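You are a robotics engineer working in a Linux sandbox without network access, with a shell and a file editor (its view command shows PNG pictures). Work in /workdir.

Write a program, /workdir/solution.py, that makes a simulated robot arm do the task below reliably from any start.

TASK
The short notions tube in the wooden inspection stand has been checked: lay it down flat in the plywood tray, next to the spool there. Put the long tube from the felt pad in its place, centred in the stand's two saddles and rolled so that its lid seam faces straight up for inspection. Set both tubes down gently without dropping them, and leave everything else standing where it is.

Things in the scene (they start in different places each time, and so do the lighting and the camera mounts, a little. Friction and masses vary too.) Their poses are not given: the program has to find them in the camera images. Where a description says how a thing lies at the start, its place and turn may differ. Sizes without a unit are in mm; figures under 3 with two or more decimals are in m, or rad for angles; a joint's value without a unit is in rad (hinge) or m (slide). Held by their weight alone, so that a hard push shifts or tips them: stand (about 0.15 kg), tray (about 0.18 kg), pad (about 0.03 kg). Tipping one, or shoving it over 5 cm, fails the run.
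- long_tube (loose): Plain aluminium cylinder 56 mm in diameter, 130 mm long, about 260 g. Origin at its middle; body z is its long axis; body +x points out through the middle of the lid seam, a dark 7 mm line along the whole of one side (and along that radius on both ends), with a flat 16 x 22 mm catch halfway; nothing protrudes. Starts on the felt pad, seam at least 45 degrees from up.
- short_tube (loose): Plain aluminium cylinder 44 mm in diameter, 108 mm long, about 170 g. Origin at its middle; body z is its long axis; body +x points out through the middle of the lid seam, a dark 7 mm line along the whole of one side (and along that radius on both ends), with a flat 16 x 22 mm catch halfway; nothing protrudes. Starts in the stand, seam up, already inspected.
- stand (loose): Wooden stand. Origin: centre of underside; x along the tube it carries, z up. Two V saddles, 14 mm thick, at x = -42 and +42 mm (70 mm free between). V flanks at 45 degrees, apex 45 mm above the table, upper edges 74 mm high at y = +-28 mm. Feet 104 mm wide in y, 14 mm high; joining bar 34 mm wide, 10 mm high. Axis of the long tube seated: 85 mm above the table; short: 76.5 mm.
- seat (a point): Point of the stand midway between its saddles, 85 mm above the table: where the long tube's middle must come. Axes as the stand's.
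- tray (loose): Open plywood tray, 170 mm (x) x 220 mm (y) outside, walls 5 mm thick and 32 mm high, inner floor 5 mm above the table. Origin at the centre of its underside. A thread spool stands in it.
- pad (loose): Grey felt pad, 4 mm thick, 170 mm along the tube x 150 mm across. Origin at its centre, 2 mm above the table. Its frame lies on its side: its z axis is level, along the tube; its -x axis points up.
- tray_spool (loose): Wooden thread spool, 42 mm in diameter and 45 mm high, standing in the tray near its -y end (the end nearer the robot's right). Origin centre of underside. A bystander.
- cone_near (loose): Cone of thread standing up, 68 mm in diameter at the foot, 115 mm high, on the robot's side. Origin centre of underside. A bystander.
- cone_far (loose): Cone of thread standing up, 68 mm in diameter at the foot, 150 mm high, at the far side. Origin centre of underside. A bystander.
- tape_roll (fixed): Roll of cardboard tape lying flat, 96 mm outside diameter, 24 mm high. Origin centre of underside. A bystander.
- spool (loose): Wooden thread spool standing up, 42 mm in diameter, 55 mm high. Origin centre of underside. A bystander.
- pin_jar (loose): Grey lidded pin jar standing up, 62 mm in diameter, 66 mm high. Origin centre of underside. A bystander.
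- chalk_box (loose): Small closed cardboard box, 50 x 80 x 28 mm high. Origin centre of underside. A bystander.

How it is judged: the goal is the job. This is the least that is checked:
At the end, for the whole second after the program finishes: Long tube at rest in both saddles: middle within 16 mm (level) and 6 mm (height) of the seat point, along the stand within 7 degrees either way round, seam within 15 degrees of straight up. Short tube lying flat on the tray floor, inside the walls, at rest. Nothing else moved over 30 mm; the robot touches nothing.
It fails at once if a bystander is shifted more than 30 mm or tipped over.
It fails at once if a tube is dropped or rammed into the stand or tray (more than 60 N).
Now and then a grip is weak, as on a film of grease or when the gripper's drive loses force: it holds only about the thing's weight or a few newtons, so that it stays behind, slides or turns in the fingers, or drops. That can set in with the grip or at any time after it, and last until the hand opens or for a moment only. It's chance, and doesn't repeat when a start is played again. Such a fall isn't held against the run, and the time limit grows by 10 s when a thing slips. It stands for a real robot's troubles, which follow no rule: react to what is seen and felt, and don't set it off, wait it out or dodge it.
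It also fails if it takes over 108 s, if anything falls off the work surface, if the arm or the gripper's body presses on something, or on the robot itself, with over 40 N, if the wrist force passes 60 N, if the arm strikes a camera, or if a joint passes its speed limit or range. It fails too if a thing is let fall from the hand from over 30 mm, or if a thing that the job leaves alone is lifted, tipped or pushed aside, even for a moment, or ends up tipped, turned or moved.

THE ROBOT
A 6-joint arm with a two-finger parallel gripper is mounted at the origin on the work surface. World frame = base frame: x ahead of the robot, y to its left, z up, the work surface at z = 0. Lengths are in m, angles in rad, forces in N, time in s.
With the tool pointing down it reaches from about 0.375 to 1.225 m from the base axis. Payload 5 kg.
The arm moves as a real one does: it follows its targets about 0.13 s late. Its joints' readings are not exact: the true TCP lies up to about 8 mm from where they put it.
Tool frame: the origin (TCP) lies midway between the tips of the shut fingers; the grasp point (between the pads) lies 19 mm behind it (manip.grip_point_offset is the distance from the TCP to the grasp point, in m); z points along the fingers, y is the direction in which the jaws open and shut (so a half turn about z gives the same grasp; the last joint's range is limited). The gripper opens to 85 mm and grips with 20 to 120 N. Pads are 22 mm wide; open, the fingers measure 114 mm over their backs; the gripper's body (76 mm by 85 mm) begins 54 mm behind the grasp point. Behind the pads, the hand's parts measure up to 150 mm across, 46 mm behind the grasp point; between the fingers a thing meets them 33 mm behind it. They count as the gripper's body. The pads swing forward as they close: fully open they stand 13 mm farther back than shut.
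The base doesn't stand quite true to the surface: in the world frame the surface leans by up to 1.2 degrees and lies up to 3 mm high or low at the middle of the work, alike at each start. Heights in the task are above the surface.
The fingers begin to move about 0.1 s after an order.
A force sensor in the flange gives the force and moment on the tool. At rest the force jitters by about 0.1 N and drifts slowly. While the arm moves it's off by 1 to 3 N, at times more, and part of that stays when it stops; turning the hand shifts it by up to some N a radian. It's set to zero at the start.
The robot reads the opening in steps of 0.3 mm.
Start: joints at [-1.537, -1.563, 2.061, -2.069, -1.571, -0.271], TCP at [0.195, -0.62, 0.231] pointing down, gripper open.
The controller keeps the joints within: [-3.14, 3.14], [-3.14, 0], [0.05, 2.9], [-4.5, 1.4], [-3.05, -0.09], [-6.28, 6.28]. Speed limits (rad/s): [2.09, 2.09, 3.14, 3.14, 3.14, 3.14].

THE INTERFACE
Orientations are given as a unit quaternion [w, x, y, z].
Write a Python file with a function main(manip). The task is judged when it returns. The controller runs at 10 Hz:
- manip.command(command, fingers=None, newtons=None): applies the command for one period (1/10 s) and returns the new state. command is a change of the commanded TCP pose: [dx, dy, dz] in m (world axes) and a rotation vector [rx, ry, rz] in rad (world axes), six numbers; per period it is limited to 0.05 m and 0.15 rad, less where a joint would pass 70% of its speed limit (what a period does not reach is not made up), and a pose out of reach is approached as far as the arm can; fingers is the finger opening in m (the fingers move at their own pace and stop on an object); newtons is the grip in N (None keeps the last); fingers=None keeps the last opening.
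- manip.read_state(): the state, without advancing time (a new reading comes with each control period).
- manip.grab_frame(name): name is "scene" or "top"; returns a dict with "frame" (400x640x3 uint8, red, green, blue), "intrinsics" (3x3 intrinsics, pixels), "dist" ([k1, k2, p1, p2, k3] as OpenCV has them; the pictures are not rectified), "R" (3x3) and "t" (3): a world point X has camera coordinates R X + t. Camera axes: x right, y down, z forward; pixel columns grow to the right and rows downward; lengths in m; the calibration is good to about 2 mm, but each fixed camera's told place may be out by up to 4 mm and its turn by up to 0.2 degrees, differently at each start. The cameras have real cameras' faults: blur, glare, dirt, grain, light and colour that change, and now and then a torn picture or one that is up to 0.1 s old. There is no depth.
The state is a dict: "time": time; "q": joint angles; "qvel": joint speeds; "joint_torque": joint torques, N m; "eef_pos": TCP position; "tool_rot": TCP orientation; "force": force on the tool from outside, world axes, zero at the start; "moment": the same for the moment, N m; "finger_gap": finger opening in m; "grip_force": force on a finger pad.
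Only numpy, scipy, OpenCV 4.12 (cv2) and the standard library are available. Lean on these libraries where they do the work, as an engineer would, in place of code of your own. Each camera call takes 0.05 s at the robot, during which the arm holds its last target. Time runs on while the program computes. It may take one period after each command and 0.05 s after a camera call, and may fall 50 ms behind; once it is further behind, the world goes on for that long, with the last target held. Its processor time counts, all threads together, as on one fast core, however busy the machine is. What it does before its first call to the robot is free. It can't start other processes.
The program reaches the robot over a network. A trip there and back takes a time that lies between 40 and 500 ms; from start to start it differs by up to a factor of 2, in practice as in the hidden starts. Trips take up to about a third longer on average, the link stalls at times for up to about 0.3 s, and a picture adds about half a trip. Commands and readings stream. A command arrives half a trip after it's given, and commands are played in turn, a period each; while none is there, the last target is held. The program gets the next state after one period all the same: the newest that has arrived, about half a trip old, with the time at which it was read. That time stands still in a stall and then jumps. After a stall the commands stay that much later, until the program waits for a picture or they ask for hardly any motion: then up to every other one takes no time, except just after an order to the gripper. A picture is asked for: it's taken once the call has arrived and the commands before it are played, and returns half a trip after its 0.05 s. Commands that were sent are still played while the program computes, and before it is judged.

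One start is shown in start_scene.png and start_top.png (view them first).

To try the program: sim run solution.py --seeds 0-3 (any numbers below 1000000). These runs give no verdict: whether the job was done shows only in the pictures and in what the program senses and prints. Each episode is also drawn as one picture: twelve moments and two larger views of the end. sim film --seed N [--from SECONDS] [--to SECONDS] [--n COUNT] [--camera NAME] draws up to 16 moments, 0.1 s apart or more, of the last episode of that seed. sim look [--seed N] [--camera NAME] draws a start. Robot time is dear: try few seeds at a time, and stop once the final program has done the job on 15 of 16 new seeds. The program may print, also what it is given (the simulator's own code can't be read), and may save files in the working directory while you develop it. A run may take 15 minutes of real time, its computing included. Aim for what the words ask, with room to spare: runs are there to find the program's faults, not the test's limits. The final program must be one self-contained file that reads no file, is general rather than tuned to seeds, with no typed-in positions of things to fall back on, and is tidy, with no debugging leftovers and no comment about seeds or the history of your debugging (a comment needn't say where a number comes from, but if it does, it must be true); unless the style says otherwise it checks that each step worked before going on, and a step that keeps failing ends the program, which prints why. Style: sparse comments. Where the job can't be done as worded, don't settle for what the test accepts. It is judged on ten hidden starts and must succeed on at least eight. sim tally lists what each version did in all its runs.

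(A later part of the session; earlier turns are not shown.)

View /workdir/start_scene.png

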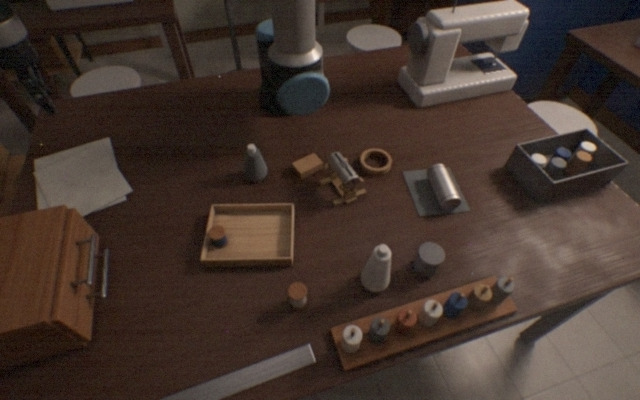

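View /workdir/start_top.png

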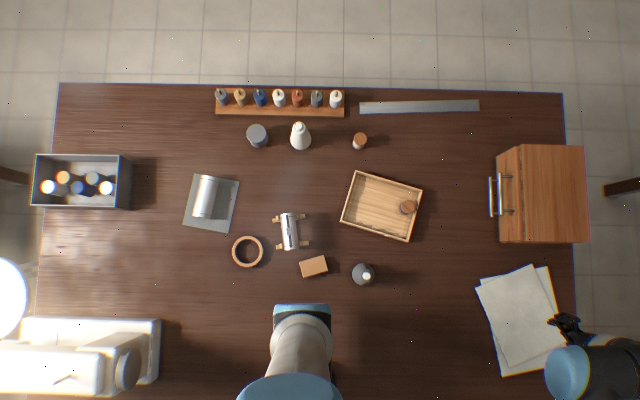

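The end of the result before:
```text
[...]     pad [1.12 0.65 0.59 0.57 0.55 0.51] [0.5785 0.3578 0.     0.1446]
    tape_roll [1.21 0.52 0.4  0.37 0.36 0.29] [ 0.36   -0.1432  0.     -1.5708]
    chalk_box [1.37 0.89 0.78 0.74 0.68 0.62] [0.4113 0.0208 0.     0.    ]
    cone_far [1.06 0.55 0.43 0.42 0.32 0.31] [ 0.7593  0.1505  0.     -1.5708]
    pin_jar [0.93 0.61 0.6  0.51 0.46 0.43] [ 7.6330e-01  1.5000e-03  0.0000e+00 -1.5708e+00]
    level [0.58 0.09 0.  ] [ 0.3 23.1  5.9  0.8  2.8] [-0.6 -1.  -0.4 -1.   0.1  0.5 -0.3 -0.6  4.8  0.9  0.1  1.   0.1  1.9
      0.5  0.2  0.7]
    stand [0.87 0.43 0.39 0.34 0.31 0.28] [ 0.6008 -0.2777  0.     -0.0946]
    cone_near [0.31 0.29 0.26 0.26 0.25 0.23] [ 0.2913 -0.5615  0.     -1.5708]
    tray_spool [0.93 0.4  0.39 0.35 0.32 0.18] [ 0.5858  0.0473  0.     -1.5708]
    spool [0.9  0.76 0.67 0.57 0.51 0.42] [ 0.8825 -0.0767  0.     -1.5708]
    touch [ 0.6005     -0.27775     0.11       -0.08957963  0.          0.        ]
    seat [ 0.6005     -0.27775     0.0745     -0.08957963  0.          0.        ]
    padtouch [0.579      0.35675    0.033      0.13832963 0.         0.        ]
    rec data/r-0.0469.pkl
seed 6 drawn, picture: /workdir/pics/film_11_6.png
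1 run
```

```bash
cd /workdir; cat > l1.py <<'E'
import pickle,numpy as np,sys,cv2
log,frames,notes=pickle.load(open('data/r-0.0469.pkl','rb'))
np.set_printoptions(precision=2,suppress=True,linewidth=200)
for i,((c,f,N,s),(tag,h,p)) in enumerate(zip(log,notes)):
    if tag in('touch','close','seat','padtouch','lift','open') or i%4==0:
        print(i,tag,'%.2f'%s['time'],'z%.1f'%(h[2]*1e3),'err',(s['eef_pos']-p)*1e3,'F',s['force'],'M',s['moment']*100,f and round(f*1e3),'gap%.1f'%(s['finger_gap']*1e3),'%.1f'%s['grip_force'])
ims=[]
for k in range(6):
    fs=frames[6+4*k:10+4*k]
    a=np.mean([f[2]['frame'] for f in fs[:3]],0); a=((a/255)**.7*255).astype(np.uint8)
    ims.append(np.vstack([a,fs[3][2]['frame']])[...,::-1])
cv2.imwrite('z.png',np.vstack([np.hstack(ims[:3]),np.hstack(ims[3:])]))
E
python3 l1.py
```

View /workdir/z.png

View /workdir/pics/film_11_6.png

```text
0 go 2.82 z259.9 err [-2.41 -2.25 -0.04] F [ 0.11 -0.03  0.08] M [ 0.63 -0.12 -0.19] 0.0 gap85.5 0.0
4 go 3.22 z258.3 err [-53.56 -45.68  -0.21] F [-0.42 -0.27  1.21] M [-6.71  9.76  0.49] 0.0 gap52.9 0.0
8 go 3.62 z256.1 err [-66.12 -56.98  -0.11] F [-2.09 -0.33  0.59] M [0.59 5.28 0.27] 0.0 gap0.0 0.0
12 go 4.02 z253.9 err [-66.18 -57.03  -0.24] F [-2.68 -0.63 -0.5 ] M [ 0.29 11.47 -1.8 ] 0.0 gap0.0 0.0
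16 go 4.42 z251.7 err [-67.34 -57.99  -0.23] F [-5.36  0.8  -0.46] M [-4.09 18.76 -3.97] 0.0 gap0.0 0.0
20 go 4.82 z222.3 err [-44.38 -38.18  27.04] F [-3.53 -0.06  0.88] M [ 0.51 16.49 -9.52] 0.0 gap0.0 0.0
24 go 5.22 z138.8 err [-2.37 -1.83 62.23] F [-5.53 -0.28 -0.12] M [  1.27  16.15 -12.03] 0.0 gap0.0 0.0
27 touch 5.51 z126.5 err [-0.47 -0.05 16.13] F [-4.25 -0.86  0.96] M [ -3.35  21.5  -11.5 ] None gap0.0 0.0
28 touch 5.62 z126.5 err [-0.32  0.12  5.46] F [-4.1  -0.21  0.37] M [-4.94 20.85 -8.4 ] None gap0.0 0.0
29 touch 5.72 z126.5 err [-0.2   0.11  1.24] F [-4.78 -0.56  0.33] M [ -3.42  20.61 -10.49] None gap0.0 0.0
30 touch 5.83 z126.5 err [-0.12  0.08  0.13] F [-5.22 -0.84  0.29] M [ -3.72  22.02 -11.66] None gap0.0 0.0
31 touch 5.92 z126.5 err [-0.06  0.04 -0.01] F [-4.91 -0.84  0.53] M [ -3.84  21.45 -11.19] None gap0.0 0.0
32 touch 6.02 z126.5 err [-0.03  0.02 -0.04] F [-4.89 -0.88  0.4 ] M [ -4.34  20.88 -11.57] None gap0.0 0.0
33 touch 6.12 z126.0 err [-0.02  0.03  0.48] F [-5.17 -0.71  0.31] M [ -3.53  20.72 -10.6 ] None gap0.0 0.0
34 touch 6.22 z125.5 err [-0.05  0.01  0.96] F [-5.01 -0.61  0.14] M [ -3.88  21.44 -11.74] None gap0.0 0.0
35 touch 6.31 z125.0 err [-0.04  0.    1.36] F [-5.1  -0.77  0.19] M [ -3.72  21.   -11.37] None gap0.0 0.0
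36 touch 6.42 z124.5 err [-0.05 -0.    1.45] F [-5.2  -0.72  0.46] M [ -4.42  21.77 -12.12] None gap0.0 0.0
37 touch 6.51 z124.0 err [-0.04  0.02  1.54] F [-5.15 -0.64  0.14] M [ -3.33  21.88 -10.98] None gap0.0 0.0
38 touch 6.60 z123.5 err [-0.06  0.    1.58] F [-5.08 -0.86  0.12] M [ -3.67  20.37 -10.98] None gap0.0 0.0
39 touch 6.71 z123.0 err [-0.05  0.02  1.53] F [-5.12 -0.85  0.26] M [-3.68 20.96 -9.96] None gap0.0 0.0
40 touch 6.82 z122.5 err [-0.05  0.    1.52] F [-4.77 -0.75  0.17] M [ -2.81  19.7  -10.84] None gap0.0 0.0
41 touch 6.89 z122.0 err [-0.04 -0.01  1.63] F [-4.88 -0.94  0.25] M [ -3.39  20.18 -10.59] None gap0.0 0.0
42 touch 7.02 z121.5 err [-0.04  0.01  1.51] F [-5.11 -0.7   0.41] M [ -3.54  20.9  -11.36] None gap0.0 0.0
43 touch 7.12 z121.0 err [-0.04  0.03  1.5 ] F [-5.15 -0.38  0.33] M [ -3.74  22.24 -11.54] None gap0.0 0.0
44 touch 7.22 z120.5 err [-0.04  0.01  1.5 ] F [-5.08 -0.92  0.51] M [-5.46 22.15 -9.96] None gap0.0 0.0
45 touch 7.32 z120.0 err [-0.03  0.01  1.51] F [-5.27 -0.52  0.79] M [ -5.67  22.37 -11.3 ] None gap0.0 0.0
46 touch 7.40 z119.5 err [-0.07  0.01  1.57] F [-4.77 -0.91  0.89] M [ -5.37  21.62 -10.66] None gap0.0 0.0
47 touch 7.52 z119.0 err [-0.05  0.02  1.5 ] F [-4.69 -1.21  0.49] M [ -6.66  21.83 -10.18] None gap0.0 0.0
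48 touch 7.59 z118.5 err [-0.05  0.    1.64] F [-5.08 -1.29  0.82] M [-5.22 20.68 -9.49] None gap0.0 0.0
49 touch 7.72 z118.0 err [-0.06 -0.02  1.51] F [-4.56 -0.88  1.09] M [-5.67 21.27 -9.88] None gap0.0 0.0
50 touch 7.82 z117.5 err [-0.07  0.03  1.48] F [-4.55 -0.81  0.55] M [ -4.16  21.26 -10.33] None gap0.0 0.0
51 touch 7.90 z117.0 err [-0.03  0.02  1.58] F [-4.8  -0.87  0.75] M [ -4.6   21.68 -10.61] None gap0.0 0.0
52 touch 8.02 z116.5 err [-0.05  0.03  1.49] F [-4.73 -0.7   0.53] M [ -4.94  21.38 -10.71] None gap0.0 0.0
53 touch 8.12 z116.0 err [-0.06  0.    1.49] F [-5.13 -0.96  0.53] M [ -5.52  21.31 -10.37] None gap0.0 0.0
54 touch 8.22 z115.5 err [-0.07  0.    1.49] F [-5.09 -1.01  0.75] M [-5.16 22.1  -9.89] None gap0.0 0.0
55 touch 8.32 z115.0 err [-0.05  0.02  1.49] F [-4.81 -0.73  0.62] M [ -4.04  21.11 -11.13] None gap0.0 0.0
56 touch 8.41 z114.5 err [-0.06  0.02  1.54] F [-5.13 -0.57  0.38] M [ -4.62  20.92 -11.61] None gap0.0 0.0
57 touch 8.53 z114.0 err [-0.06  0.02  1.44] F [-5.06 -0.55  0.46] M [ -4.34  21.64 -10.89] None gap0.0 0.0
58 touch 8.61 z113.5 err [-0.08  0.02  1.52] F [-4.96 -0.59  0.45] M [ -4.39  22.45 -11.4 ] None gap0.0 0.0
59 touch 8.71 z113.0 err [-0.05  0.    1.54] F [-4.84 -0.55  1.07] M [ -4.14  21.21 -11.27] None gap0.0 0.0
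60 touch 8.80 z112.5 err [-0.07 -0.01  1.58] F [-5.01 -0.45  0.45] M [ -4.57  21.36 -11.44] None gap0.0 0.0
61 touch 8.92 z112.0 err [-0.04 -0.01  1.52] F [-4.97 -0.77  0.67] M [ -4.36  21.46 -10.93] None gap0.0 0.0
62 touch 9.02 z111.5 err [-0.06  0.    1.48] F [-4.57 -0.22  0.87] M [ -4.06  21.33 -10.84] None gap0.0 0.0
63 touch 9.11 z111.0 err [-0.06  0.01  1.53] F [-4.88 -0.5   0.29] M [ -3.97  20.11 -10.12] None gap0.0 0.0
64 touch 9.22 z110.5 err [-0.03  0.    1.52] F [-4.74 -1.15  0.2 ] M [ -4.07  20.07 -10.07] None gap0.0 0.0
65 touch 9.32 z110.0 err [ 0.01 -0.05  1.6 ] F [-6.49 -0.52  5.74] M [24.65 67.92 -7.62] None gap0.0 2.6
66 touch 9.41 z110.0 err [ 0.17 -0.2   1.41] F [-7.22  0.23 10.59] M [45.99 99.55 -6.14] None gap0.0 5.2
67 touch 9.53 z110.0 err [ 0.44 -0.41  1.25] F [-9.17  0.73 16.49] M [ 62.52 137.18  -5.05] None gap0.0 8.2
68 touch 9.60 z110.0 err [ 0.55 -0.52  1.13] F [-9.26  0.81 18.97] M [ 67.05 151.34  -5.39] None gap0.0 9.3
69 touch 9.72 z110.0 err [ 0.65 -0.61  1.12] F [-9.63  0.91 19.28] M [ 69.   156.37  -4.92] None gap0.0 9.6
70 touch 9.81 z110.0 err [ 0.64 -0.62  1.11] F [-9.79  1.14 19.97] M [ 72.32 161.37  -4.27] None gap0.0 9.7
71 touch 9.92 z110.0 err [ 0.65 -0.61  1.13] F [-9.94  1.01 19.59] M [ 72.18 161.19  -4.79] None gap0.0 9.7
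72 up 10.01 z111.9 err [ 0.7  -0.6  -0.75] F [-9.96  1.07 19.62] M [ 72.17 162.18  -5.78] None gap0.0 9.7
76 up 10.41 z138.1 err [  0.37   0.19 -20.95] F [-5.95 -1.14 -0.92] M [ -4.07  22.35 -10.75] None gap0.0 0.0
80 up 10.82 z140.0 err [ 0.08 -0.02 -1.62] F [-4.82 -0.95 -0.32] M [ -2.67  19.88 -10.28] 75 gap0.0 0.0
84 up 11.20 z140.0 err [-0.02  0.03 -0.04] F [-5.04 -1.22 -0.38] M [ -3.01  18.95 -11.6 ] 75 gap45.7 0.0
88 up 11.62 z116.2 err [-0.49 -0.14 22.79] F [-4.92 -1.18  0.1 ] M [-3.45 21.26 -9.83] None gap75.1 0.0
92 up 12.02 z76.5 err [-0.43 -0.21 22.98] F [-5.3  -1.2   0.76] M [ -5.11  20.43 -10.69] None gap75.1 0.0
96 up 12.43 z76.5 err [-0.08  0.05  0.1 ] F [-5.1  -1.16  1.03] M [ -6.84  22.56 -10.14] None gap75.1 0.0
99 close 12.72 z76.5 err [-0.02  0.01 -0.04] F [-4.77 -1.01  1.09] M [-7.69 22.99 -9.18] 66 gap75.1 0.0
100 close 12.82 z76.5 err [-0.01  0.01 -0.02] F [-4.73 -1.26  1.27] M [-8.27 22.88 -9.01] 65 gap75.1 0.0
101 close 12.91 z76.5 err [ 0.01  0.04 -0.02] F [-4.98 -1.3   0.89] M [-7.72 22.47 -9.31] 64 gap75.1 0.0
102 close 13.02 z76.5 err [-0.    0.02 -0.02] F [-4.71 -1.21  0.75] M [ -7.7   22.28 -10.02] 63 gap68.0 0.0
103 close 13.11 z76.5 err [-0.01  0.01 -0.01] F [-4.89 -1.4   1.2 ] M [-7.32 22.02 -9.69] 62 gap65.0 0.0
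104 close 13.20 z76.5 err [-0.03  0.03 -0.06] F [-4.9  -1.34  0.84] M [ -7.54  23.14 -10.14] 61 gap64.2 0.0
105 close 13.32 z76.5 err [-0.02  0.03 -0.04] F [-5.01 -1.32  1.  ] M [-6.29 23.2  -9.41] 60 gap63.0 0.0
106 close 13.42 z76.5 err [-0.    0.01 -0.02] F [-4.76 -1.36  1.06] M [-8.01 21.54 -9.26] 59 gap62.1 0.0
107 close 13.50 z76.5 err [-0.01  0.03 -0.04] F [-5.03 -1.39  1.  ] M [ -7.17  22.54 -10.14] 58 gap61.2 0.0
108 close 13.62 z76.5 err [-0.01 -0.   -0.03] F [-4.92 -1.36  1.09] M [-7.29 23.02 -8.56] 57 gap60.0 0.0
109 close 13.72 z76.5 err [-0.    0.03 -0.03] F [-4.86 -1.56  0.92] M [-8.08 22.42 -9.38] 56 gap59.1 0.0
110 close 13.82 z76.5 err [-0.02  0.01 -0.03] F [-4.87 -1.36  0.82] M [-7.06 22.64 -9.4 ] 55 gap57.9 0.0
111 close 13.92 z76.5 err [-0.01  0.02 -0.02] F [-5.04 -1.36  0.96] M [-7.03 23.21 -9.14] 54 gap57.0 0.0
112 close 14.02 z76.5 err [-0.01  0.04 -0.03] F [-4.93 -0.76  1.36] M [14.5 21.4 -9. ] 53 gap56.1 0.4
113 close 14.12 z76.5 err [-0.    0.05 -0.03] F [-4.95 -1.41  1.06] M [-6.94 21.48 -9.74] 52 gap54.9 0.0
114 close 14.22 z76.5 err [-0.02  0.03 -0.04] F [-4.9  -0.89  1.23] M [ 0.76 22.08 -9.49] 51 gap54.1 0.1
115 close 14.32 z76.5 err [-0.01  0.04 -0.03] F [-4.92 -1.15  0.84] M [-3.07 21.96 -9.75] 50 gap53.2 0.1
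116 close 14.42 z76.5 err [-0.02  0.04 -0.05] F [-4.85 -0.85  0.82] M [-1.41 21.66 -9.81] 49 gap52.0 0.1
117 close 14.52 z76.5 err [-0.02  0.04 -0.05] F [-4.85 -1.05  1.02] M [-2.14 21.66 -9.16] 48 gap51.1 0.1
118 close 14.59 z76.5 err [-0.02  0.06 -0.03] F [-4.82 -1.16  0.94] M [ -7.5   24.58 -10.  ] 47 gap50.2 0.0
119 close 14.59 z76.5 err [-0.02  0.06 -0.03] F [-4.82 -1.16  0.94] M [ -7.5   24.58 -10.  ] 46 gap50.2 0.0
120 close 14.59 z76.5 err [-0.02  0.06 -0.03] F [-4.82 -1.16  0.94] M [ -7.5   24.58 -10.  ] 45 gap50.2 0.0
121 close 14.91 z76.5 err [-0.01  0.04 -0.04] F [-4.96 -1.03  0.77] M [-5.64 21.8  -9.93] 44 gap46.9 0.0
122 close 15.02 z76.5 err [-0.01  0.07 -0.06] F [-4.57  2.56  1.91] M [85.91 11.44 -8.43] 43 gap46.6 1.3
123 close 15.12 z76.5 err [-0.    0.05 -0.04] F [-4.23  2.43  1.77] M [85.31 11.29 -8.68] 42 gap45.4 1.3
124 close 15.21 z76.5 err [-0.03  0.06 -0.06] F [-4.85 -1.06  1.  ] M [ 3.24 22.86 -8.85] 41 gap45.1 0.2
125 close 15.32 z76.5 err [-0.02  0.05 -0.06] F [-5.53  0.03  5.47] M [24.08 40.28 -8.66] 40 gap43.7 8.2
126 close 15.42 z76.5 err [ 0.03 -0.    0.07] F [-5.73  0.01  4.26] M [20.44 46.07 -9.89] 39 gap43.4 20.4
127 close 15.49 z76.5 err [ 0.03 -0.01  0.07] F [-5.58 -0.22  3.42] M [18.62 43.97 -9.75] 38 gap43.4 20.3
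128 close 15.59 z76.5 err [ 0.05 -0.    0.08] F [-5.74 -0.23  3.58] M [17.99 44.28 -9.72] 0 gap43.4 20.3
129 close 15.71 z76.5 err [0.04 0.   0.06] F [-5.65 -0.18  3.56] M [17.63 43.36 -9.3 ] 0 gap43.4 20.3
130 close 15.80 z76.5 err [0.04 0.01 0.06] F [-5.41 -0.24  3.46] M [17.96 43.27 -9.82] 0 gap43.4 20.3
131 close 15.92 z76.5 err [ 0.15 -0.1   0.21] F [-5.48  0.04  5.58] M [25.42 46.91 -9.33] 0 gap42.5 49.9
132 close 16.02 z76.5 err [ 0.12 -0.09  0.18] F [-5.58 -0.1   5.63] M [25.87 47.24 -8.56] 0 gap42.5 49.9
133 close 16.12 z76.5 err [ 0.16 -0.09  0.22] F [-5.52 -0.01  5.67] M [26.19 47.54 -9.06] 0 gap42.5 49.9
134 lift 16.23 z77.5 err [ 0.15 -0.08 -0.79] F [-5.8   0.02  5.33] M [25.27 47.05 -9.37] None gap42.5 49.9
135 lift 16.32 z80.4 err [ 0.23 -0.06 -3.71] F [-5.44  0.23  5.47] M [25.09 47.   -8.16] None gap42.5 49.9
136 lift 16.43 z85.3 err [ 0.34 -0.05 -8.6 ] F [-5.35 -0.06  5.51] M [25.1  46.83 -9.2 ] None gap42.5 49.9
137 lift 16.52 z91.2 err [  0.44   0.01 -14.32] F [-3.99 -1.79 -0.25] M [-22.77  14.37  -9.39] None gap42.5 50.7
138 lift 16.62 z96.1 err [  0.25   0.25 -18.51] F [-4.42 -1.3  -2.63] M [-3.31 21.24 -8.33] None gap42.5 50.9
139 lift 16.71 z99.0 err [  0.2    0.26 -19.09] F [-4.01 -1.55 -2.3 ] M [-4.47 20.57 -8.41] None gap42.5 50.9
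140 lift 16.80 z100.0 err [  0.13   0.24 -16.21] F [-5.06 -1.17 -2.55] M [-4.04 22.14 -9.66] None gap42.5 50.9
141 lift 16.91 z100.0 err [  0.1    0.17 -10.46] F [-4.37 -0.38 -2.02] M [ -2.24  18.93 -10.  ] None gap42.5 50.9
142 lift 17.02 z100.0 err [ 0.04  0.11 -5.27] F [-5.28 -1.79 -2.54] M [-2.9  18.95 -9.25] None gap42.5 50.9
143 lift 17.05 z100.0 err [-0.01  0.11 -4.03] F [-4.89 -1.39 -2.33] M [-1.11 19.88 -9.25] None gap42.5 50.9
144 lift 17.23 z100.0 err [-0.05  0.08 -0.6 ] F [-5.18 -0.78 -2.34] M [ -1.67  20.05 -10.98] None gap42.5 50.9
145 lift 17.32 z100.0 err [-0.11  0.1  -0.3 ] F [-5.   -0.52 -2.81] M [ -0.62  21.55 -11.38] None gap42.5 50.9
146 lift 17.42 z100.0 err [-0.14  0.12 -0.22] F [-4.87 -0.65 -2.89] M [ -0.75  20.41 -11.03] None gap42.5 50.9
147 seat 17.52 z98.1 err [-0.19  0.11  1.65] F [-5.1  -0.57 -2.71] M [ -0.46  19.87 -11.51] None gap42.5 50.9
148 seat 17.61 z94.4 err [-0.27  0.07  5.44] F [-4.91 -0.7  -2.73] M [ -0.73  20.14 -11.2 ] None gap42.5 50.9
149 seat 17.72 z90.6 err [-0.31  0.04  8.77] F [-4.59 -0.88 -2.43] M [ -0.97  19.78 -11.09] None gap42.5 50.9
150 seat 17.82 z86.9 err [-0.32  0.06 10.67] F [-5.   -0.54 -2.08] M [-2.96 20.48 -9.69] None gap42.5 50.9
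151 seat 17.92 z85.0 err [-0.3   0.06  9.34] F [-4.67 -1.46 -1.34] M [-3.99 21.78 -9.69] None gap42.5 50.9
152 seat 18.02 z85.0 err [-0.24  0.12  5.67] F [-5.24 -0.74 -1.99] M [ -3.42  22.18 -11.52] None gap42.5 50.9
153 seat 18.12 z85.0 err [-0.25  0.15  2.34] F [-4.77 -1.26 -2.23] M [ -3.38  22.89 -10.62] None gap42.5 50.9
154 seat 18.20 z85.0 err [-0.22  0.17  0.64] F [-4.9  -0.78 -1.63] M [ -4.37  23.9  -11.05] None gap42.5 50.9
155 seat 18.31 z85.0 err [-0.22  0.16 -0.11] F [-4.9  -0.68 -1.08] M [ -6.11  23.65 -11.47] None gap42.5 50.9
156 seat 18.42 z85.0 err [-0.16  0.12 -0.19] F [-4.84 -0.83 -1.29] M [ -5.09  23.41 -10.68] None gap42.5 50.9
157 seat 18.52 z85.0 err [-0.17  0.16 -0.21] F [-5.04 -0.86 -1.4 ] M [ -4.99  23.36 -11.48] None gap42.5 50.9
158 seat 18.62 z84.5 err [-0.16  0.13  0.31] F [-4.94 -0.58 -1.09] M [ -5.06  23.79 -11.12] None gap42.5 50.9
159 seat 18.72 z84.0 err [-0.17  0.13  0.8 ] F [-4.67 -1.   -1.26] M [ -4.37  23.27 -11.  ] None gap42.5 50.9
160 seat 18.82 z83.5 err [-0.17  0.13  1.16] F [-5.04 -0.54 -1.22] M [ -5.05  23.38 -11.06] None gap42.5 50.9
161 seat 18.92 z83.0 err [-0.18  0.13  1.3 ] F [-5.11 -1.03 -1.15] M [ -5.28  23.65 -10.45] None gap42.5 50.9
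162 seat 19.02 z82.5 err [-0.19  0.13  1.32] F [-5.02 -0.97 -1.48] M [ -4.68  24.54 -10.96] None gap42.5 50.9
163 seat 19.12 z82.0 err [-0.18  0.1   1.35] F [-4.47 -0.91 -1.19] M [ -4.11  22.89 -10.27] None gap42.5 50.9
164 seat 19.21 z81.5 err [-0.18  0.13  1.38] F [-4.87 -0.57 -1.58] M [ -3.95  21.72 -10.33] None gap42.5 50.9
165 seat 19.32 z81.0 err [-0.19  0.12  1.32] F [-4.52 -0.51 -1.46] M [ -3.7   22.54 -10.34] None gap42.5 50.9
166 seat 19.42 z80.5 err [-0.18  0.11  1.33] F [-4.2  -0.83 -0.98] M [-5.49 21.53 -9.49] None gap42.5 50.9
167 seat 19.52 z80.0 err [-0.19  0.14  1.32] F [-4.76 -0.76 -1.58] M [ -4.67  22.33 -10.09] None gap42.5 50.9
168 seat 19.62 z79.5 err [-0.18  0.1   1.34] F [-4.27 -1.07 -1.53] M [-5.28 21.82 -9.43] None gap42.5 50.9
169 seat 19.70 z79.0 err [-0.18  0.14  1.42] F [-4.57 -0.87 -1.33] M [-5.85 21.72 -9.49] None gap42.5 50.9
170 seat 19.82 z78.5 err [-0.19  0.12  1.34] F [-4.59 -0.98 -1.35] M [-5.68 23.91 -9.96] None gap42.5 50.9
171 seat 19.92 z78.0 err [-0.19  0.12  1.33] F [-4.61 -0.86 -1.28] M [-5.15 22.4  -9.91] None gap42.5 50.9
172 seat 20.02 z77.5 err [-0.19  0.13  1.32] F [-4.78 -0.58 -0.83] M [ -4.84  23.5  -10.3 ] None gap42.5 50.9
173 seat 20.12 z77.0 err [-0.19  0.11  1.29] F [-4.73 -0.55 -1.4 ] M [ -4.89  22.65 -10.45] None gap42.5 50.9
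174 seat 20.15 z76.5 err [-0.18  0.12  1.68] F [-4.57 -0.11 -1.15] M [ -3.19  22.65 -10.97] None gap42.5 50.9
175 seat 20.15 z76.0 err [-0.19  0.11  2.18] F [-4.57 -0.11 -1.15] M [ -3.19  22.65 -10.97] None gap42.5 50.9
176 seat 20.42 z75.5 err [-0.17  0.08  1.46] F [-4.77 -0.94 -0.76] M [-18.69  24.97 -12.05] None gap42.5 50.9
177 seat 20.51 z75.0 err [-0.13  0.06  1.83] F [-5.46 -1.2   0.12] M [-19.67  31.43  -9.69] None gap42.5 51.0
178 seat 20.62 z74.5 err [ 0.03 -0.06  2.19] F [-7.43  0.24  7.7 ] M [33.12 77.36 -9.93] None gap42.5 51.7
179 seat 20.70 z74.5 err [ 0.23 -0.22  2.08] F [-8.34  1.29 12.94] M [ 56.03 101.2  -10.37] None gap42.5 52.3
< truncated lines 141-155 >
... 22.22 z89.0 err [  0.34   0.1  -14.56] F [-4.29 -0.77  0.32] M [-4.46 18.98 -8.73] None gap75.1 0.0
195 open 22.32 z107.2 err [  0.65   0.25 -32.29] F [-4.89 -0.84 -0.45] M [-3.11 20.41 -9.68] None gap75.1 0.0
196 open 22.42 z132.7 err [  1.03   0.41 -54.27] F [-4.74 -1.17 -1.79] M [-3.53 20.8  -9.6 ] None gap75.1 0.0
197 open 22.52 z161.8 err [  1.47   0.59 -73.92] F [-4.71  0.14 -1.37] M [ -0.34  18.98 -10.96] None gap75.1 0.0
198 open 22.62 z187.3 err [  1.78   0.59 -82.93] F [-4.79 -0.86 -2.07] M [ -1.31  18.84 -10.18] None gap75.1 0.0
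199 open 22.72 z205.5 err [  1.85   0.39 -77.95] F [-5.14  0.61 -1.66] M [ -1.41  18.86 -10.92] None gap75.1 0.0
200 open 22.80 z216.4 err [  1.81   0.15 -66.38] F [-4.62 -0.36 -0.34] M [ -3.02  19.43 -10.35] None gap75.1 0.0
201 open 22.91 z220.0 err [  1.43  -0.11 -42.06] F [-4.49  0.11  0.69] M [-4.23 18.49 -9.81] None gap75.1 0.0
204 go 23.21 z220.0 err [  1.42 -32.15  -2.41] F [-4.72 -1.74  0.83] M [-10.27  19.46  -9.05] 85 gap75.1 0.0
208 go 23.61 z220.0 err [  3.48 -93.34  -0.49] F [-4.48 -3.27  0.74] M [-15.46  19.63  -9.56] 85 gap84.9 0.0
212 go 24.02 z220.0 err [  3.71 -93.33  -0.41] F [-2.79 -0.27 -0.24] M [-5.99 21.55 -9.91] 85 gap84.9 0.0
216 go 24.42 z220.0 err [  3.7  -93.4   -0.49] F [-5.68 -1.11 -0.44] M [ -6.24  21.32 -11.27] 85 gap84.9 0.0
220 go 24.82 z220.0 err [  3.67 -93.51  -0.48] F [-6.11 -2.72  1.76] M [ -9.74  24.18 -12.17] 85 gap84.9 0.0
224 go 25.21 z216.7 err [  3.57 -92.43   2.89] F [-4.95 -0.85  0.69] M [ -6.3   24.13 -12.62] 85 gap84.9 0.0
228 go 25.62 z140.3 err [ -0.33 -20.92  67.42] F [-6.56 -1.46  0.81] M [  7.3   22.78 -12.58] 85 gap84.9 0.0
232 go 26.01 z47.3 err [-1.26 -0.37 74.82] F [-5.9  -2.23  0.77] M [ -5.99  23.62 -13.6 ] 85 gap84.9 0.0
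236 go 26.42 z34.0 err [-0.4  -0.15  7.15] F [-5.24 -1.22 -1.27] M [ -7.68  23.83 -13.17] None gap84.9 0.0
239 close 26.72 z34.0 err [-0.05 -0.01  0.03] F [-5.23 -1.52  0.71] M [ -7.83  24.01 -14.88] 0 gap84.9 0.0
240 close 26.82 z34.0 err [-0.02  0.03 -0.03] F [-5.32 -1.38  0.55] M [ -7.09  23.83 -13.45] 0 gap84.9 0.0
241 close 26.92 z34.0 err [-0.03  0.02 -0.04] F [-5.34 -1.37  0.38] M [ -7.79  23.75 -13.58] 0 gap84.9 0.0
242 close 27.02 z34.0 err [0.04 0.08 0.02] F [-5.53 -1.2   0.92] M [  4.84  25.87 -13.62] 0 gap72.8 0.3
243 close 27.12 z34.0 err [0.02 0.09 0.01] F [-5.48 -0.92  1.12] M [ 17.93  26.74 -14.05] 0 gap58.5 0.4
244 close 27.22 z34.0 err [0.47 0.21 0.42] F [-4.56 -0.81  5.62] M [ 20.11   3.5  -15.01] 0 gap54.4 51.7
245 close 27.32 z34.0 err [0.48 0.22 0.44] F [-4.79 -0.85  6.02] M [ 20.29   6.27 -15.81] 0 gap54.4 51.7
246 close 27.41 z34.0 err [0.48 0.22 0.43] F [-4.8  -0.86  5.84] M [ 19.43   6.61 -15.71] 0 gap54.4 51.7
247 close 27.49 z34.0 err [0.45 0.22 0.41] F [-4.67 -0.95  5.62] M [ 19.54   7.   -15.35] 0 gap54.4 51.7
248 close 27.62 z34.0 err [0.48 0.22 0.42] F [-4.61 -0.91  5.82] M [ 19.6    5.86 -15.37] 0 gap54.4 51.7
249 close 27.72 z34.0 err [0.46 0.21 0.42] F [-4.66 -0.91  5.96] M [ 20.05   6.86 -15.36] 0 gap54.4 51.7
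250 close 27.82 z34.0 err [0.49 0.2  0.43] F [-4.8  -0.84  5.8 ] M [ 19.87   6.79 -15.92] 0 gap54.4 51.7
251 lift 27.92 z34.8 err [ 0.5  0.2 -0.4] F [-4.64 -0.84  5.73] M [ 20.94   5.93 -14.79] None gap54.4 51.7
252 lift 28.02 z37.2 err [ 0.58  0.22 -2.81] F [-4.68 -0.8   5.89] M [ 19.7    6.13 -15.39] None gap54.4 51.7
253 lift 28.12 z41.3 err [ 0.59  0.21 -6.81] F [-4.2  -1.    2.69] M [  8.97  -6.83 -13.19] None gap54.4 51.9
254 lift 28.22 z47.0 err [  0.21   0.05 -12.16] F [-5.09 -1.58 -3.13] M [ -6.28  20.14 -12.73] None gap54.4 53.0
255 lift 28.32 z52.7 err [  0.08   0.02 -15.91] F [-4.67 -1.73 -3.36] M [ -3.04  18.84 -14.71] None gap54.4 53.0
256 lift 28.42 z56.8 err [  0.05   0.04 -16.33] F [-5.17 -1.34 -3.82] M [ -1.14  17.19 -13.94] None gap54.4 53.0
257 lift 28.52 z59.2 err [  0.05   0.02 -13.68] F [-5.51 -2.09 -3.7 ] M [ -3.11  17.27 -13.12] None gap54.4 53.0
258 lift 28.62 z60.0 err [ 0.01  0.02 -9.15] F [-4.9  -2.03 -3.96] M [ -4.62  16.29 -12.23] None gap54.4 53.0
259 lift 28.72 z60.0 err [-0.04 -0.   -4.81] F [-5.88 -1.73 -4.43] M [ -3.37  18.18 -14.19] None gap54.4 53.0
260 lift 28.82 z60.0 err [-0.11  0.   -2.  ] F [-5.07 -1.6  -2.92] M [ -5.15  17.96 -13.15] None gap54.4 53.0
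261 lift 28.91 z60.0 err [-0.14 -0.   -0.73] F [-5.66 -1.74 -3.59] M [ -4.85  18.53 -14.47] None gap54.4 53.0
262 lift 29.01 z60.0 err [-0.18 -0.03 -0.35] F [-5.8  -1.95 -3.53] M [ -3.85  18.32 -14.  ] None gap54.4 53.0
263 lift 29.12 z60.0 err [-0.24 -0.04 -0.28] F [-5.69 -1.78 -3.6 ] M [ -4.93  18.61 -14.31] None gap54.4 53.0
264 lift 29.22 z63.5 err [-0.16 -0.03 -3.75] F [-5.44 -1.89 -3.63] M [ -4.62  17.47 -13.7 ] None gap54.4 53.0
265 lift 29.32 z74.0 err [  0.1    0.02 -14.25] F [-5.42 -1.91 -3.53] M [ -4.52  18.56 -13.94] None gap54.4 53.0
266 lift 29.42 z91.5 err [  0.4    0.09 -31.28] F [-6.03 -2.01 -3.9 ] M [ -4.93  20.03 -14.48] None gap54.4 53.0
267 lift 29.52 z116.0 err [  0.77   0.18 -52.42] F [-5.57 -1.58 -3.48] M [ -4.34  18.19 -12.83] None gap54.4 53.0
268 lift 29.62 z144.0 err [  1.16   0.28 -71.38] F [-5.   -2.27 -5.18] M [ -4.47  18.82 -12.85] None gap54.4 53.0
269 lift 29.70 z168.5 err [  1.51   0.37 -83.19] F [-5.81 -1.84 -5.66] M [ -6.29  17.39 -11.57] None gap54.4 53.0
270 lift 29.82 z186.0 err [  1.54   0.39 -73.16] F [-5.44 -2.01 -4.9 ] M [ -3.92  18.27 -15.59] None gap54.4 53.0
271 lift 29.92 z196.5 err [  1.54   0.41 -59.76] F [-5.96 -0.39 -2.71] M [ -3.77  19.18 -15.84] None gap54.4 53.0
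272 lift 30.00 z200.0 err [  1.28   0.37 -42.59] F [-4.47 -1.91 -2.14] M [ -2.85  15.65 -12.67] None gap54.4 53.0
276 show 30.42 z203.3 err [ 4.49 55.23 -3.27] F [-5.91 -0.04 -2.99] M [ 14.41  17.05 -14.44] None gap54.4 53.0
280 show 30.82 z210.0 err [ 8.16 95.6  -4.79] F [-4.89 -0.15 -3.97] M [  0.09  16.24 -11.42] None gap54.4 53.0
284 show 31.23 z216.7 err [ 8.37 97.96 -4.93] F [-4.28  0.01 -3.67] M [-0.45 16.52 -9.31] None gap54.4 53.0
288 show 31.61 z220.0 err [ 4.16 47.08 -2.52] F [-5.52 -1.78 -3.69] M [-20.88  15.81  -9.53] None gap54.4 53.0
292 show 32.02 z220.0 err [-0.13  0.7  -0.33] F [-4.05  0.68 -2.72] M [-5.76 14.22 -8.14] None gap54.4 53.0
296 show 33.64 z220.0 err [-2.12  0.86 -0.52] F [-4.01  0.33 -2.88] M [-0.97 16.83 -8.54] None gap54.4 53.0
300 show 34.04 z220.0 err [-1.82  0.78 -1.49] F [-2.78  0.07 -3.33] M [23.75 75.43 -4.97] None gap54.4 53.1
304 show 34.44 z220.0 err [-0.43  0.2  -0.6 ] F [-2.4   0.17 -4.34] M [ 43.5  115.3   -4.63] None gap54.4 53.1
308 show 36.03 z220.0 err [-1.4   0.58 -0.97] F [-2.95  0.19 -4.45] M [ 44.03 116.3   -5.61] None gap54.4 53.1
312 show 36.44 z220.0 err [-1.07  0.51 -2.28] F [-2.85 -0.18 -4.16] M [ 60.66 159.17  -3.89] None gap54.4 53.1
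316 show 36.82 z220.0 err [-0.35  0.15 -0.8 ] F [-1.97 -0.87 -4.94] M [ 76.58 193.48  -2.13] None gap54.4 53.1
320 show 38.38 z236.1 err [-22.91  15.44 -16.11] F [-2.19 -0.47 -4.92] M [ 78.26 197.35  -1.38] None gap54.4 53.1
324 show 38.80 z291.4 err [-57.45  39.55 -41.12] F [-3.74  0.58 -4.83] M [ 71.37 187.86  -4.24] None gap54.4 53.1
328 show 39.20 z320.0 err [-23.13  15.97 -16.65] F [-2.99 -1.24 -3.05] M [ 38.12 140.81  -7.91] None gap54.4 53.1
332 show 39.60 z320.0 err [-0.37  0.18 -0.55] F [-3.79 -0.51 -4.49] M [ 38.62 146.08  -8.26] None gap54.4 53.1
336 show 41.15 z320.0 err [-1.87  0.57 -1.61] F [-3.31 -1.12 -4.55] M [ 40.47 145.74  -7.44] None gap54.4 53.1
340 show 41.56 z320.0 err [-0.94  0.24 -2.68] F [-2.86 -0.75 -4.61] M [ 59.   199.48  -5.87] None gap54.4 53.1
344 show 41.96 z320.0 err [-0.27  0.11 -0.91] F [-2.21 -0.85 -5.4 ] M [ 70.13 229.61  -4.02] None gap54.4 53.2
348 show 43.52 z312.5 err [10.76 -8.21  7.6 ] F [-1.37 -1.01 -5.34] M [ 66.21 222.05  -2.45] None gap54.4 53.2
352 show 43.92 z286.7 err [ 32.62 -24.74  22.55] F [-1.28 -0.43 -3.82] M [ 30.08 204.21  -3.62] None gap54.4 53.1
356 show 44.29 z260.0 err [ 39.82 -29.94  25.26] F [-2.1   0.39 -4.58] M [-33.68 188.51  -4.43] None gap54.4 53.1
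360 show 44.71 z233.3 err [ 37.58 -28.1   22.48] F [-3.06 -0.15 -2.91] M [-116.23  146.31   -2.26] None gap54.4 53.1
364 show 45.12 z220.0 err [ 16.53 -12.37   9.3 ] F [-3.22 -1.14 -1.04] M [-189.95  119.99    4.4 ] None gap54.4 53.1
368 show 45.49 z220.0 err [ 0.24 -0.25 -0.11] F [-3.78  0.08  0.05] M [-211.57  109.54    5.04] None gap54.4 53.1
372 back 47.14 z216.7 err [ -3.09 -50.29   3.69] F [-4.07 -1.67 -1.29] M [-222.03  105.4     1.87] None gap54.4 53.1
376 back 47.54 z210.0 err [ -6.   -87.76   5.57] F [-5.51  0.68 -0.9 ] M [-189.03   68.29   -1.16] None gap54.4 53.1
380 back 47.93 z203.3 err [ -7.23 -90.84   4.91] F [-4.53 -0.92 -2.9 ] M [-118.42   30.27   -5.49] None gap54.4 53.1
384 back 48.34 z148.3 err [ -6.35 -56.5   53.9 ] F [-6.77 -3.82 -3.12] M [-91.13  23.85 -10.7 ] None gap54.4 53.1
388 back 48.74 z57.9 err [-2.16 -2.78 96.65] F [-6.36  0.69 -1.5 ] M [  9.73  20.   -14.63] None gap54.4 53.1
391 padtouch 49.04 z45.0 err [-0.95 -0.22 36.94] F [-5.49 -0.83 -4.2 ] M [ -4.48  18.11 -13.46] None gap54.4 53.1
392 padtouch 49.14 z45.0 err [-0.7  -0.17 19.08] F [-6.02 -1.91 -4.15] M [ -8.87  22.15 -14.31] None gap54.4 53.1
393 padtouch 49.24 z45.0 err [-0.63 -0.2   7.4 ] F [-5.07 -1.56 -4.51] M [ -6.08  18.29 -13.69] None gap54.4 53.1
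394 padtouch 49.33 z45.0 err [-0.54 -0.17  2.01] F [-4.88 -1.49 -3.6 ] M [ -4.31  17.27 -13.51] None gap54.4 53.1
395 padtouch 49.44 z45.0 err [-0.38 -0.11  0.1 ] F [-5.74 -1.77 -3.36] M [ -4.95  18.6  -14.93] None gap54.4 53.1
396 padtouch 49.54 z45.0 err [-0.29 -0.05 -0.2 ] F [-5.66 -1.79 -3.02] M [ -5.57  20.37 -14.01] None gap54.4 53.1
397 padtouch 49.64 z44.5 err [-0.26 -0.04  0.25] F [-5.65 -1.87 -3.08] M [ -6.14  19.19 -14.42] None gap54.4 53.1
398 padtouch 49.73 z44.0 err [-0.26 -0.07  0.74] F [-5.55 -1.67 -2.98] M [ -5.95  19.23 -14.46] None gap54.4 53.1
399 padtouch 49.83 z43.5 err [-0.26 -0.05  1.22] F [-5.43 -1.64 -3.07] M [ -5.37  19.03 -14.5 ] None gap54.4 53.1
400 padtouch 49.94 z43.0 err [-0.25 -0.04  1.39] F [-5.5  -1.91 -3.05] M [ -5.89  19.43 -14.57] None gap54.4 53.1
401 padtouch 50.05 z42.5 err [-0.28 -0.05  1.36] F [-5.48 -1.68 -3.13] M [ -4.99  19.21 -13.86] None gap54.4 53.1
402 padtouch 50.14 z42.0 err [-0.26 -0.04  1.43] F [-5.58 -1.4  -2.96] M [ -5.05  19.05 -14.81] None gap54.4 53.1
403 padtouch 50.24 z41.5 err [-0.27 -0.06  1.4 ] F [-5.39 -1.47 -2.9 ] M [ -5.05  20.4  -14.46] None gap54.4 53.1
404 padtouch 50.33 z41.0 err [-0.28 -0.07  1.43] F [-5.18 -1.41 -3.11] M [ -3.6   18.83 -14.13] None gap54.4 53.1
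405 padtouch 50.44 z40.5 err [-0.28 -0.05  1.4 ] F [-4.94 -1.39 -2.94] M [ -4.17  17.38 -13.19] None gap54.4 53.1
406 padtouch 50.54 z40.0 err [-0.29 -0.06  1.39] F [-5.14 -0.97 -2.79] M [ -5.12  18.   -13.57] None gap54.4 53.1
407 padtouch 50.64 z39.5 err [-0.28 -0.05  1.39] F [-4.83 -1.61 -2.78] M [ -5.66  17.82 -12.91] None gap54.4 53.1
408 padtouch 50.74 z39.0 err [-0.27 -0.06  1.41] F [-4.94 -1.63 -3.02] M [ -6.04  18.48 -12.31] None gap54.4 53.1
409 padtouch 50.84 z38.5 err [-0.24 -0.05  1.43] F [-5.07 -1.4  -2.81] M [ -5.22  18.52 -12.79] None gap54.4 53.1
410 padtouch 50.94 z38.0 err [-0.27 -0.05  1.41] F [-5.22 -1.4  -2.95] M [ -5.42  16.94 -13.26] None gap54.4 53.1
411 padtouch 51.04 z37.5 err [-0.28 -0.07  1.4 ] F [-5.08 -1.4  -2.99] M [ -4.37  18.36 -13.56] None gap54.4 53.1
412 padtouch 51.14 z37.0 err [-0.25 -0.07  1.42] F [-5.11 -1.24 -3.09] M [ -3.96  17.31 -13.75] None gap54.4 53.1
413 padtouch 51.23 z36.5 err [-0.28 -0.06  1.43] F [-4.92 -1.33 -3.33] M [ -4.4   17.98 -13.82] None gap54.4 53.1
414 padtouch 51.34 z36.0 err [-0.27 -0.07  1.4 ] F [-5.42 -1.38 -3.14] M [ -3.32  18.12 -14.63] None gap54.4 53.1
415 padtouch 51.42 z35.5 err [-0.29 -0.06  1.47] F [-5.33 -1.29 -2.77] M [ -5.18  19.44 -14.26] None gap54.4 53.1
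416 padtouch 51.54 z35.0 err [-0.26 -0.06  1.42] F [-5.5  -1.04 -3.22] M [ -4.43  18.02 -14.34] None gap54.4 53.1
417 padtouch 51.64 z34.5 err [-0.28 -0.07  1.4 ] F [-5.26 -1.2  -2.91] M [ -4.6   18.8  -14.34] None gap54.4 53.1
418 padtouch 51.74 z34.0 err [-0.27 -0.07  1.4 ] F [-5.36 -1.29 -2.54] M [ -4.83  19.3  -15.33] None gap54.4 53.1
419 padtouch 51.84 z33.5 err [-0.26 -0.07  1.43] F [-5.54 -1.21 -2.85] M [ -4.49  19.56 -14.7 ] None gap54.4 53.1
420 padtouch 51.93 z33.0 err [-0.23 -0.05  1.49] F [-6.69 -1.55  2.48] M [-18.22  55.12 -16.29] None gap54.4 53.5
421 padtouch 52.03 z33.0 err [0.15 0.07 1.38] F [-8.37 -2.01  9.11] M [-30.75  88.87 -15.29] None gap54.4 54.2
422 padtouch 52.14 z33.0 err [0.51 0.19 1.27] F [-9.26 -2.62 16.45] M [-45.89 127.39 -14.4 ] None gap54.4 55.0
423 padtouch 52.25 z33.0 err [0.88 0.3  1.18] F [-10.48  -3.17  21.21] M [-55.44 154.8  -12.53] None gap54.4 55.5
424 padtouch 52.34 z33.0 err [0.94 0.33 1.15] F [-10.94  -3.44  22.34] M [-59.3  156.8  -13.37] None gap54.4 55.7
425 padtouch 52.44 z33.0 err [0.99 0.35 1.17] F [-11.05  -3.56  22.54] M [-64.86 172.58 -13.59] None gap54.4 55.7
426 padtouch 52.54 z33.0 err [0.99 0.36 1.17] F [-11.18  -3.59  22.65] M [-64.24 173.06 -14.38] None gap54.4 55.7
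427 padtouch 52.64 z33.0 err [0.98 0.35 1.16] F [-11.18  -3.58  22.6 ] M [-65.81 172.65 -13.26] 80 gap54.4 55.7
428 padtouch 52.73 z33.0 err [0.99 0.34 1.15] F [-11.19  -3.47  22.75] M [-64.92 173.52 -13.32] 80 gap54.4 55.7
429 padtouch 52.84 z33.0 err [0.98 0.33 1.16] F [-11.17  -3.68  22.72] M [-64.58 172.54 -13.2 ] 80 gap54.4 55.7
430 padtouch 52.94 z33.0 err [0.14 0.06 0.21] F [-5.99 -1.23 -0.1 ] M [ -5.97  26.23 -15.52] 80 gap66.2 0.0
431 padtouch 53.04 z33.0 err [-0.02  0.03  0.01] F [-5.47 -1.28  0.2 ] M [ -4.51  23.47 -15.17] 80 gap79.3 0.0
432 padtouch 53.13 z33.0 err [-0.02 -0.   -0.04] F [-5.55 -0.98 -0.12] M [ -4.89  23.21 -15.13] 80 gap79.9 0.0
433 padtouch 53.24 z33.0 err [-0.04  0.02 -0.05] F [-5.45 -1.07 -0.21] M [ -4.37  23.34 -14.37] 80 gap79.9 0.0
434 padtouch 53.33 z33.0 err [-0.02  0.03 -0.04] F [-5.39 -1.45 -0.01] M [ -4.17  22.98 -14.8 ] 80 gap79.9 0.0
435 padtouch 53.44 z36.5 err [ 0.07  0.04 -3.5 ] F [-5.68 -1.16 -0.04] M [ -4.38  22.57 -14.68] None gap79.9 0.0
436 padtouch 53.54 z46.9 err [  0.32   0.1  -13.92] F [-5.56 -1.19 -0.04] M [ -5.    22.51 -14.79] None gap79.9 0.0
437 padtouch 53.64 z64.3 err [  0.61   0.17 -31.01] F [-5.97 -1.27 -0.17] M [ -4.99  24.08 -15.37] None gap79.9 0.0
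438 padtouch 53.74 z88.7 err [  0.98   0.25 -52.39] F [-5.6  -2.31 -1.  ] M [ -5.77  23.21 -14.08] None gap79.9 0.0
439 padtouch 53.84 z116.5 err [  1.39   0.33 -71.72] F [-5.77 -2.03 -1.88] M [ -3.97  21.55 -13.39] None gap79.9 0.0
440 padtouch 53.93 z144.3 err [  1.82   0.43 -85.91] F [-6.04 -0.96 -2.35] M [ -2.5   20.65 -13.27] None gap79.9 0.0
441 padtouch 54.03 z168.7 err [  2.11   0.52 -89.02] F [-5.87 -1.74 -2.08] M [ -3.23  22.94 -14.17] None gap79.9 0.0
442 padtouch 54.14 z186.1 err [  2.09   0.57 -78.37] F [-4.82 -1.29 -0.07] M [ -4.86  21.26 -13.44] None gap79.9 0.0
443 padtouch 54.24 z196.5 err [  1.93   0.56 -61.6 ] F [-5.28 -0.69  0.17] M [ -3.88  23.14 -14.02] None gap79.9 0.0
444 padtouch 54.32 z200.0 err [  1.6    0.46 -46.04] F [-6.16 -0.79  0.92] M [ -2.59  21.85 -14.07] None gap79.9 0.0
```

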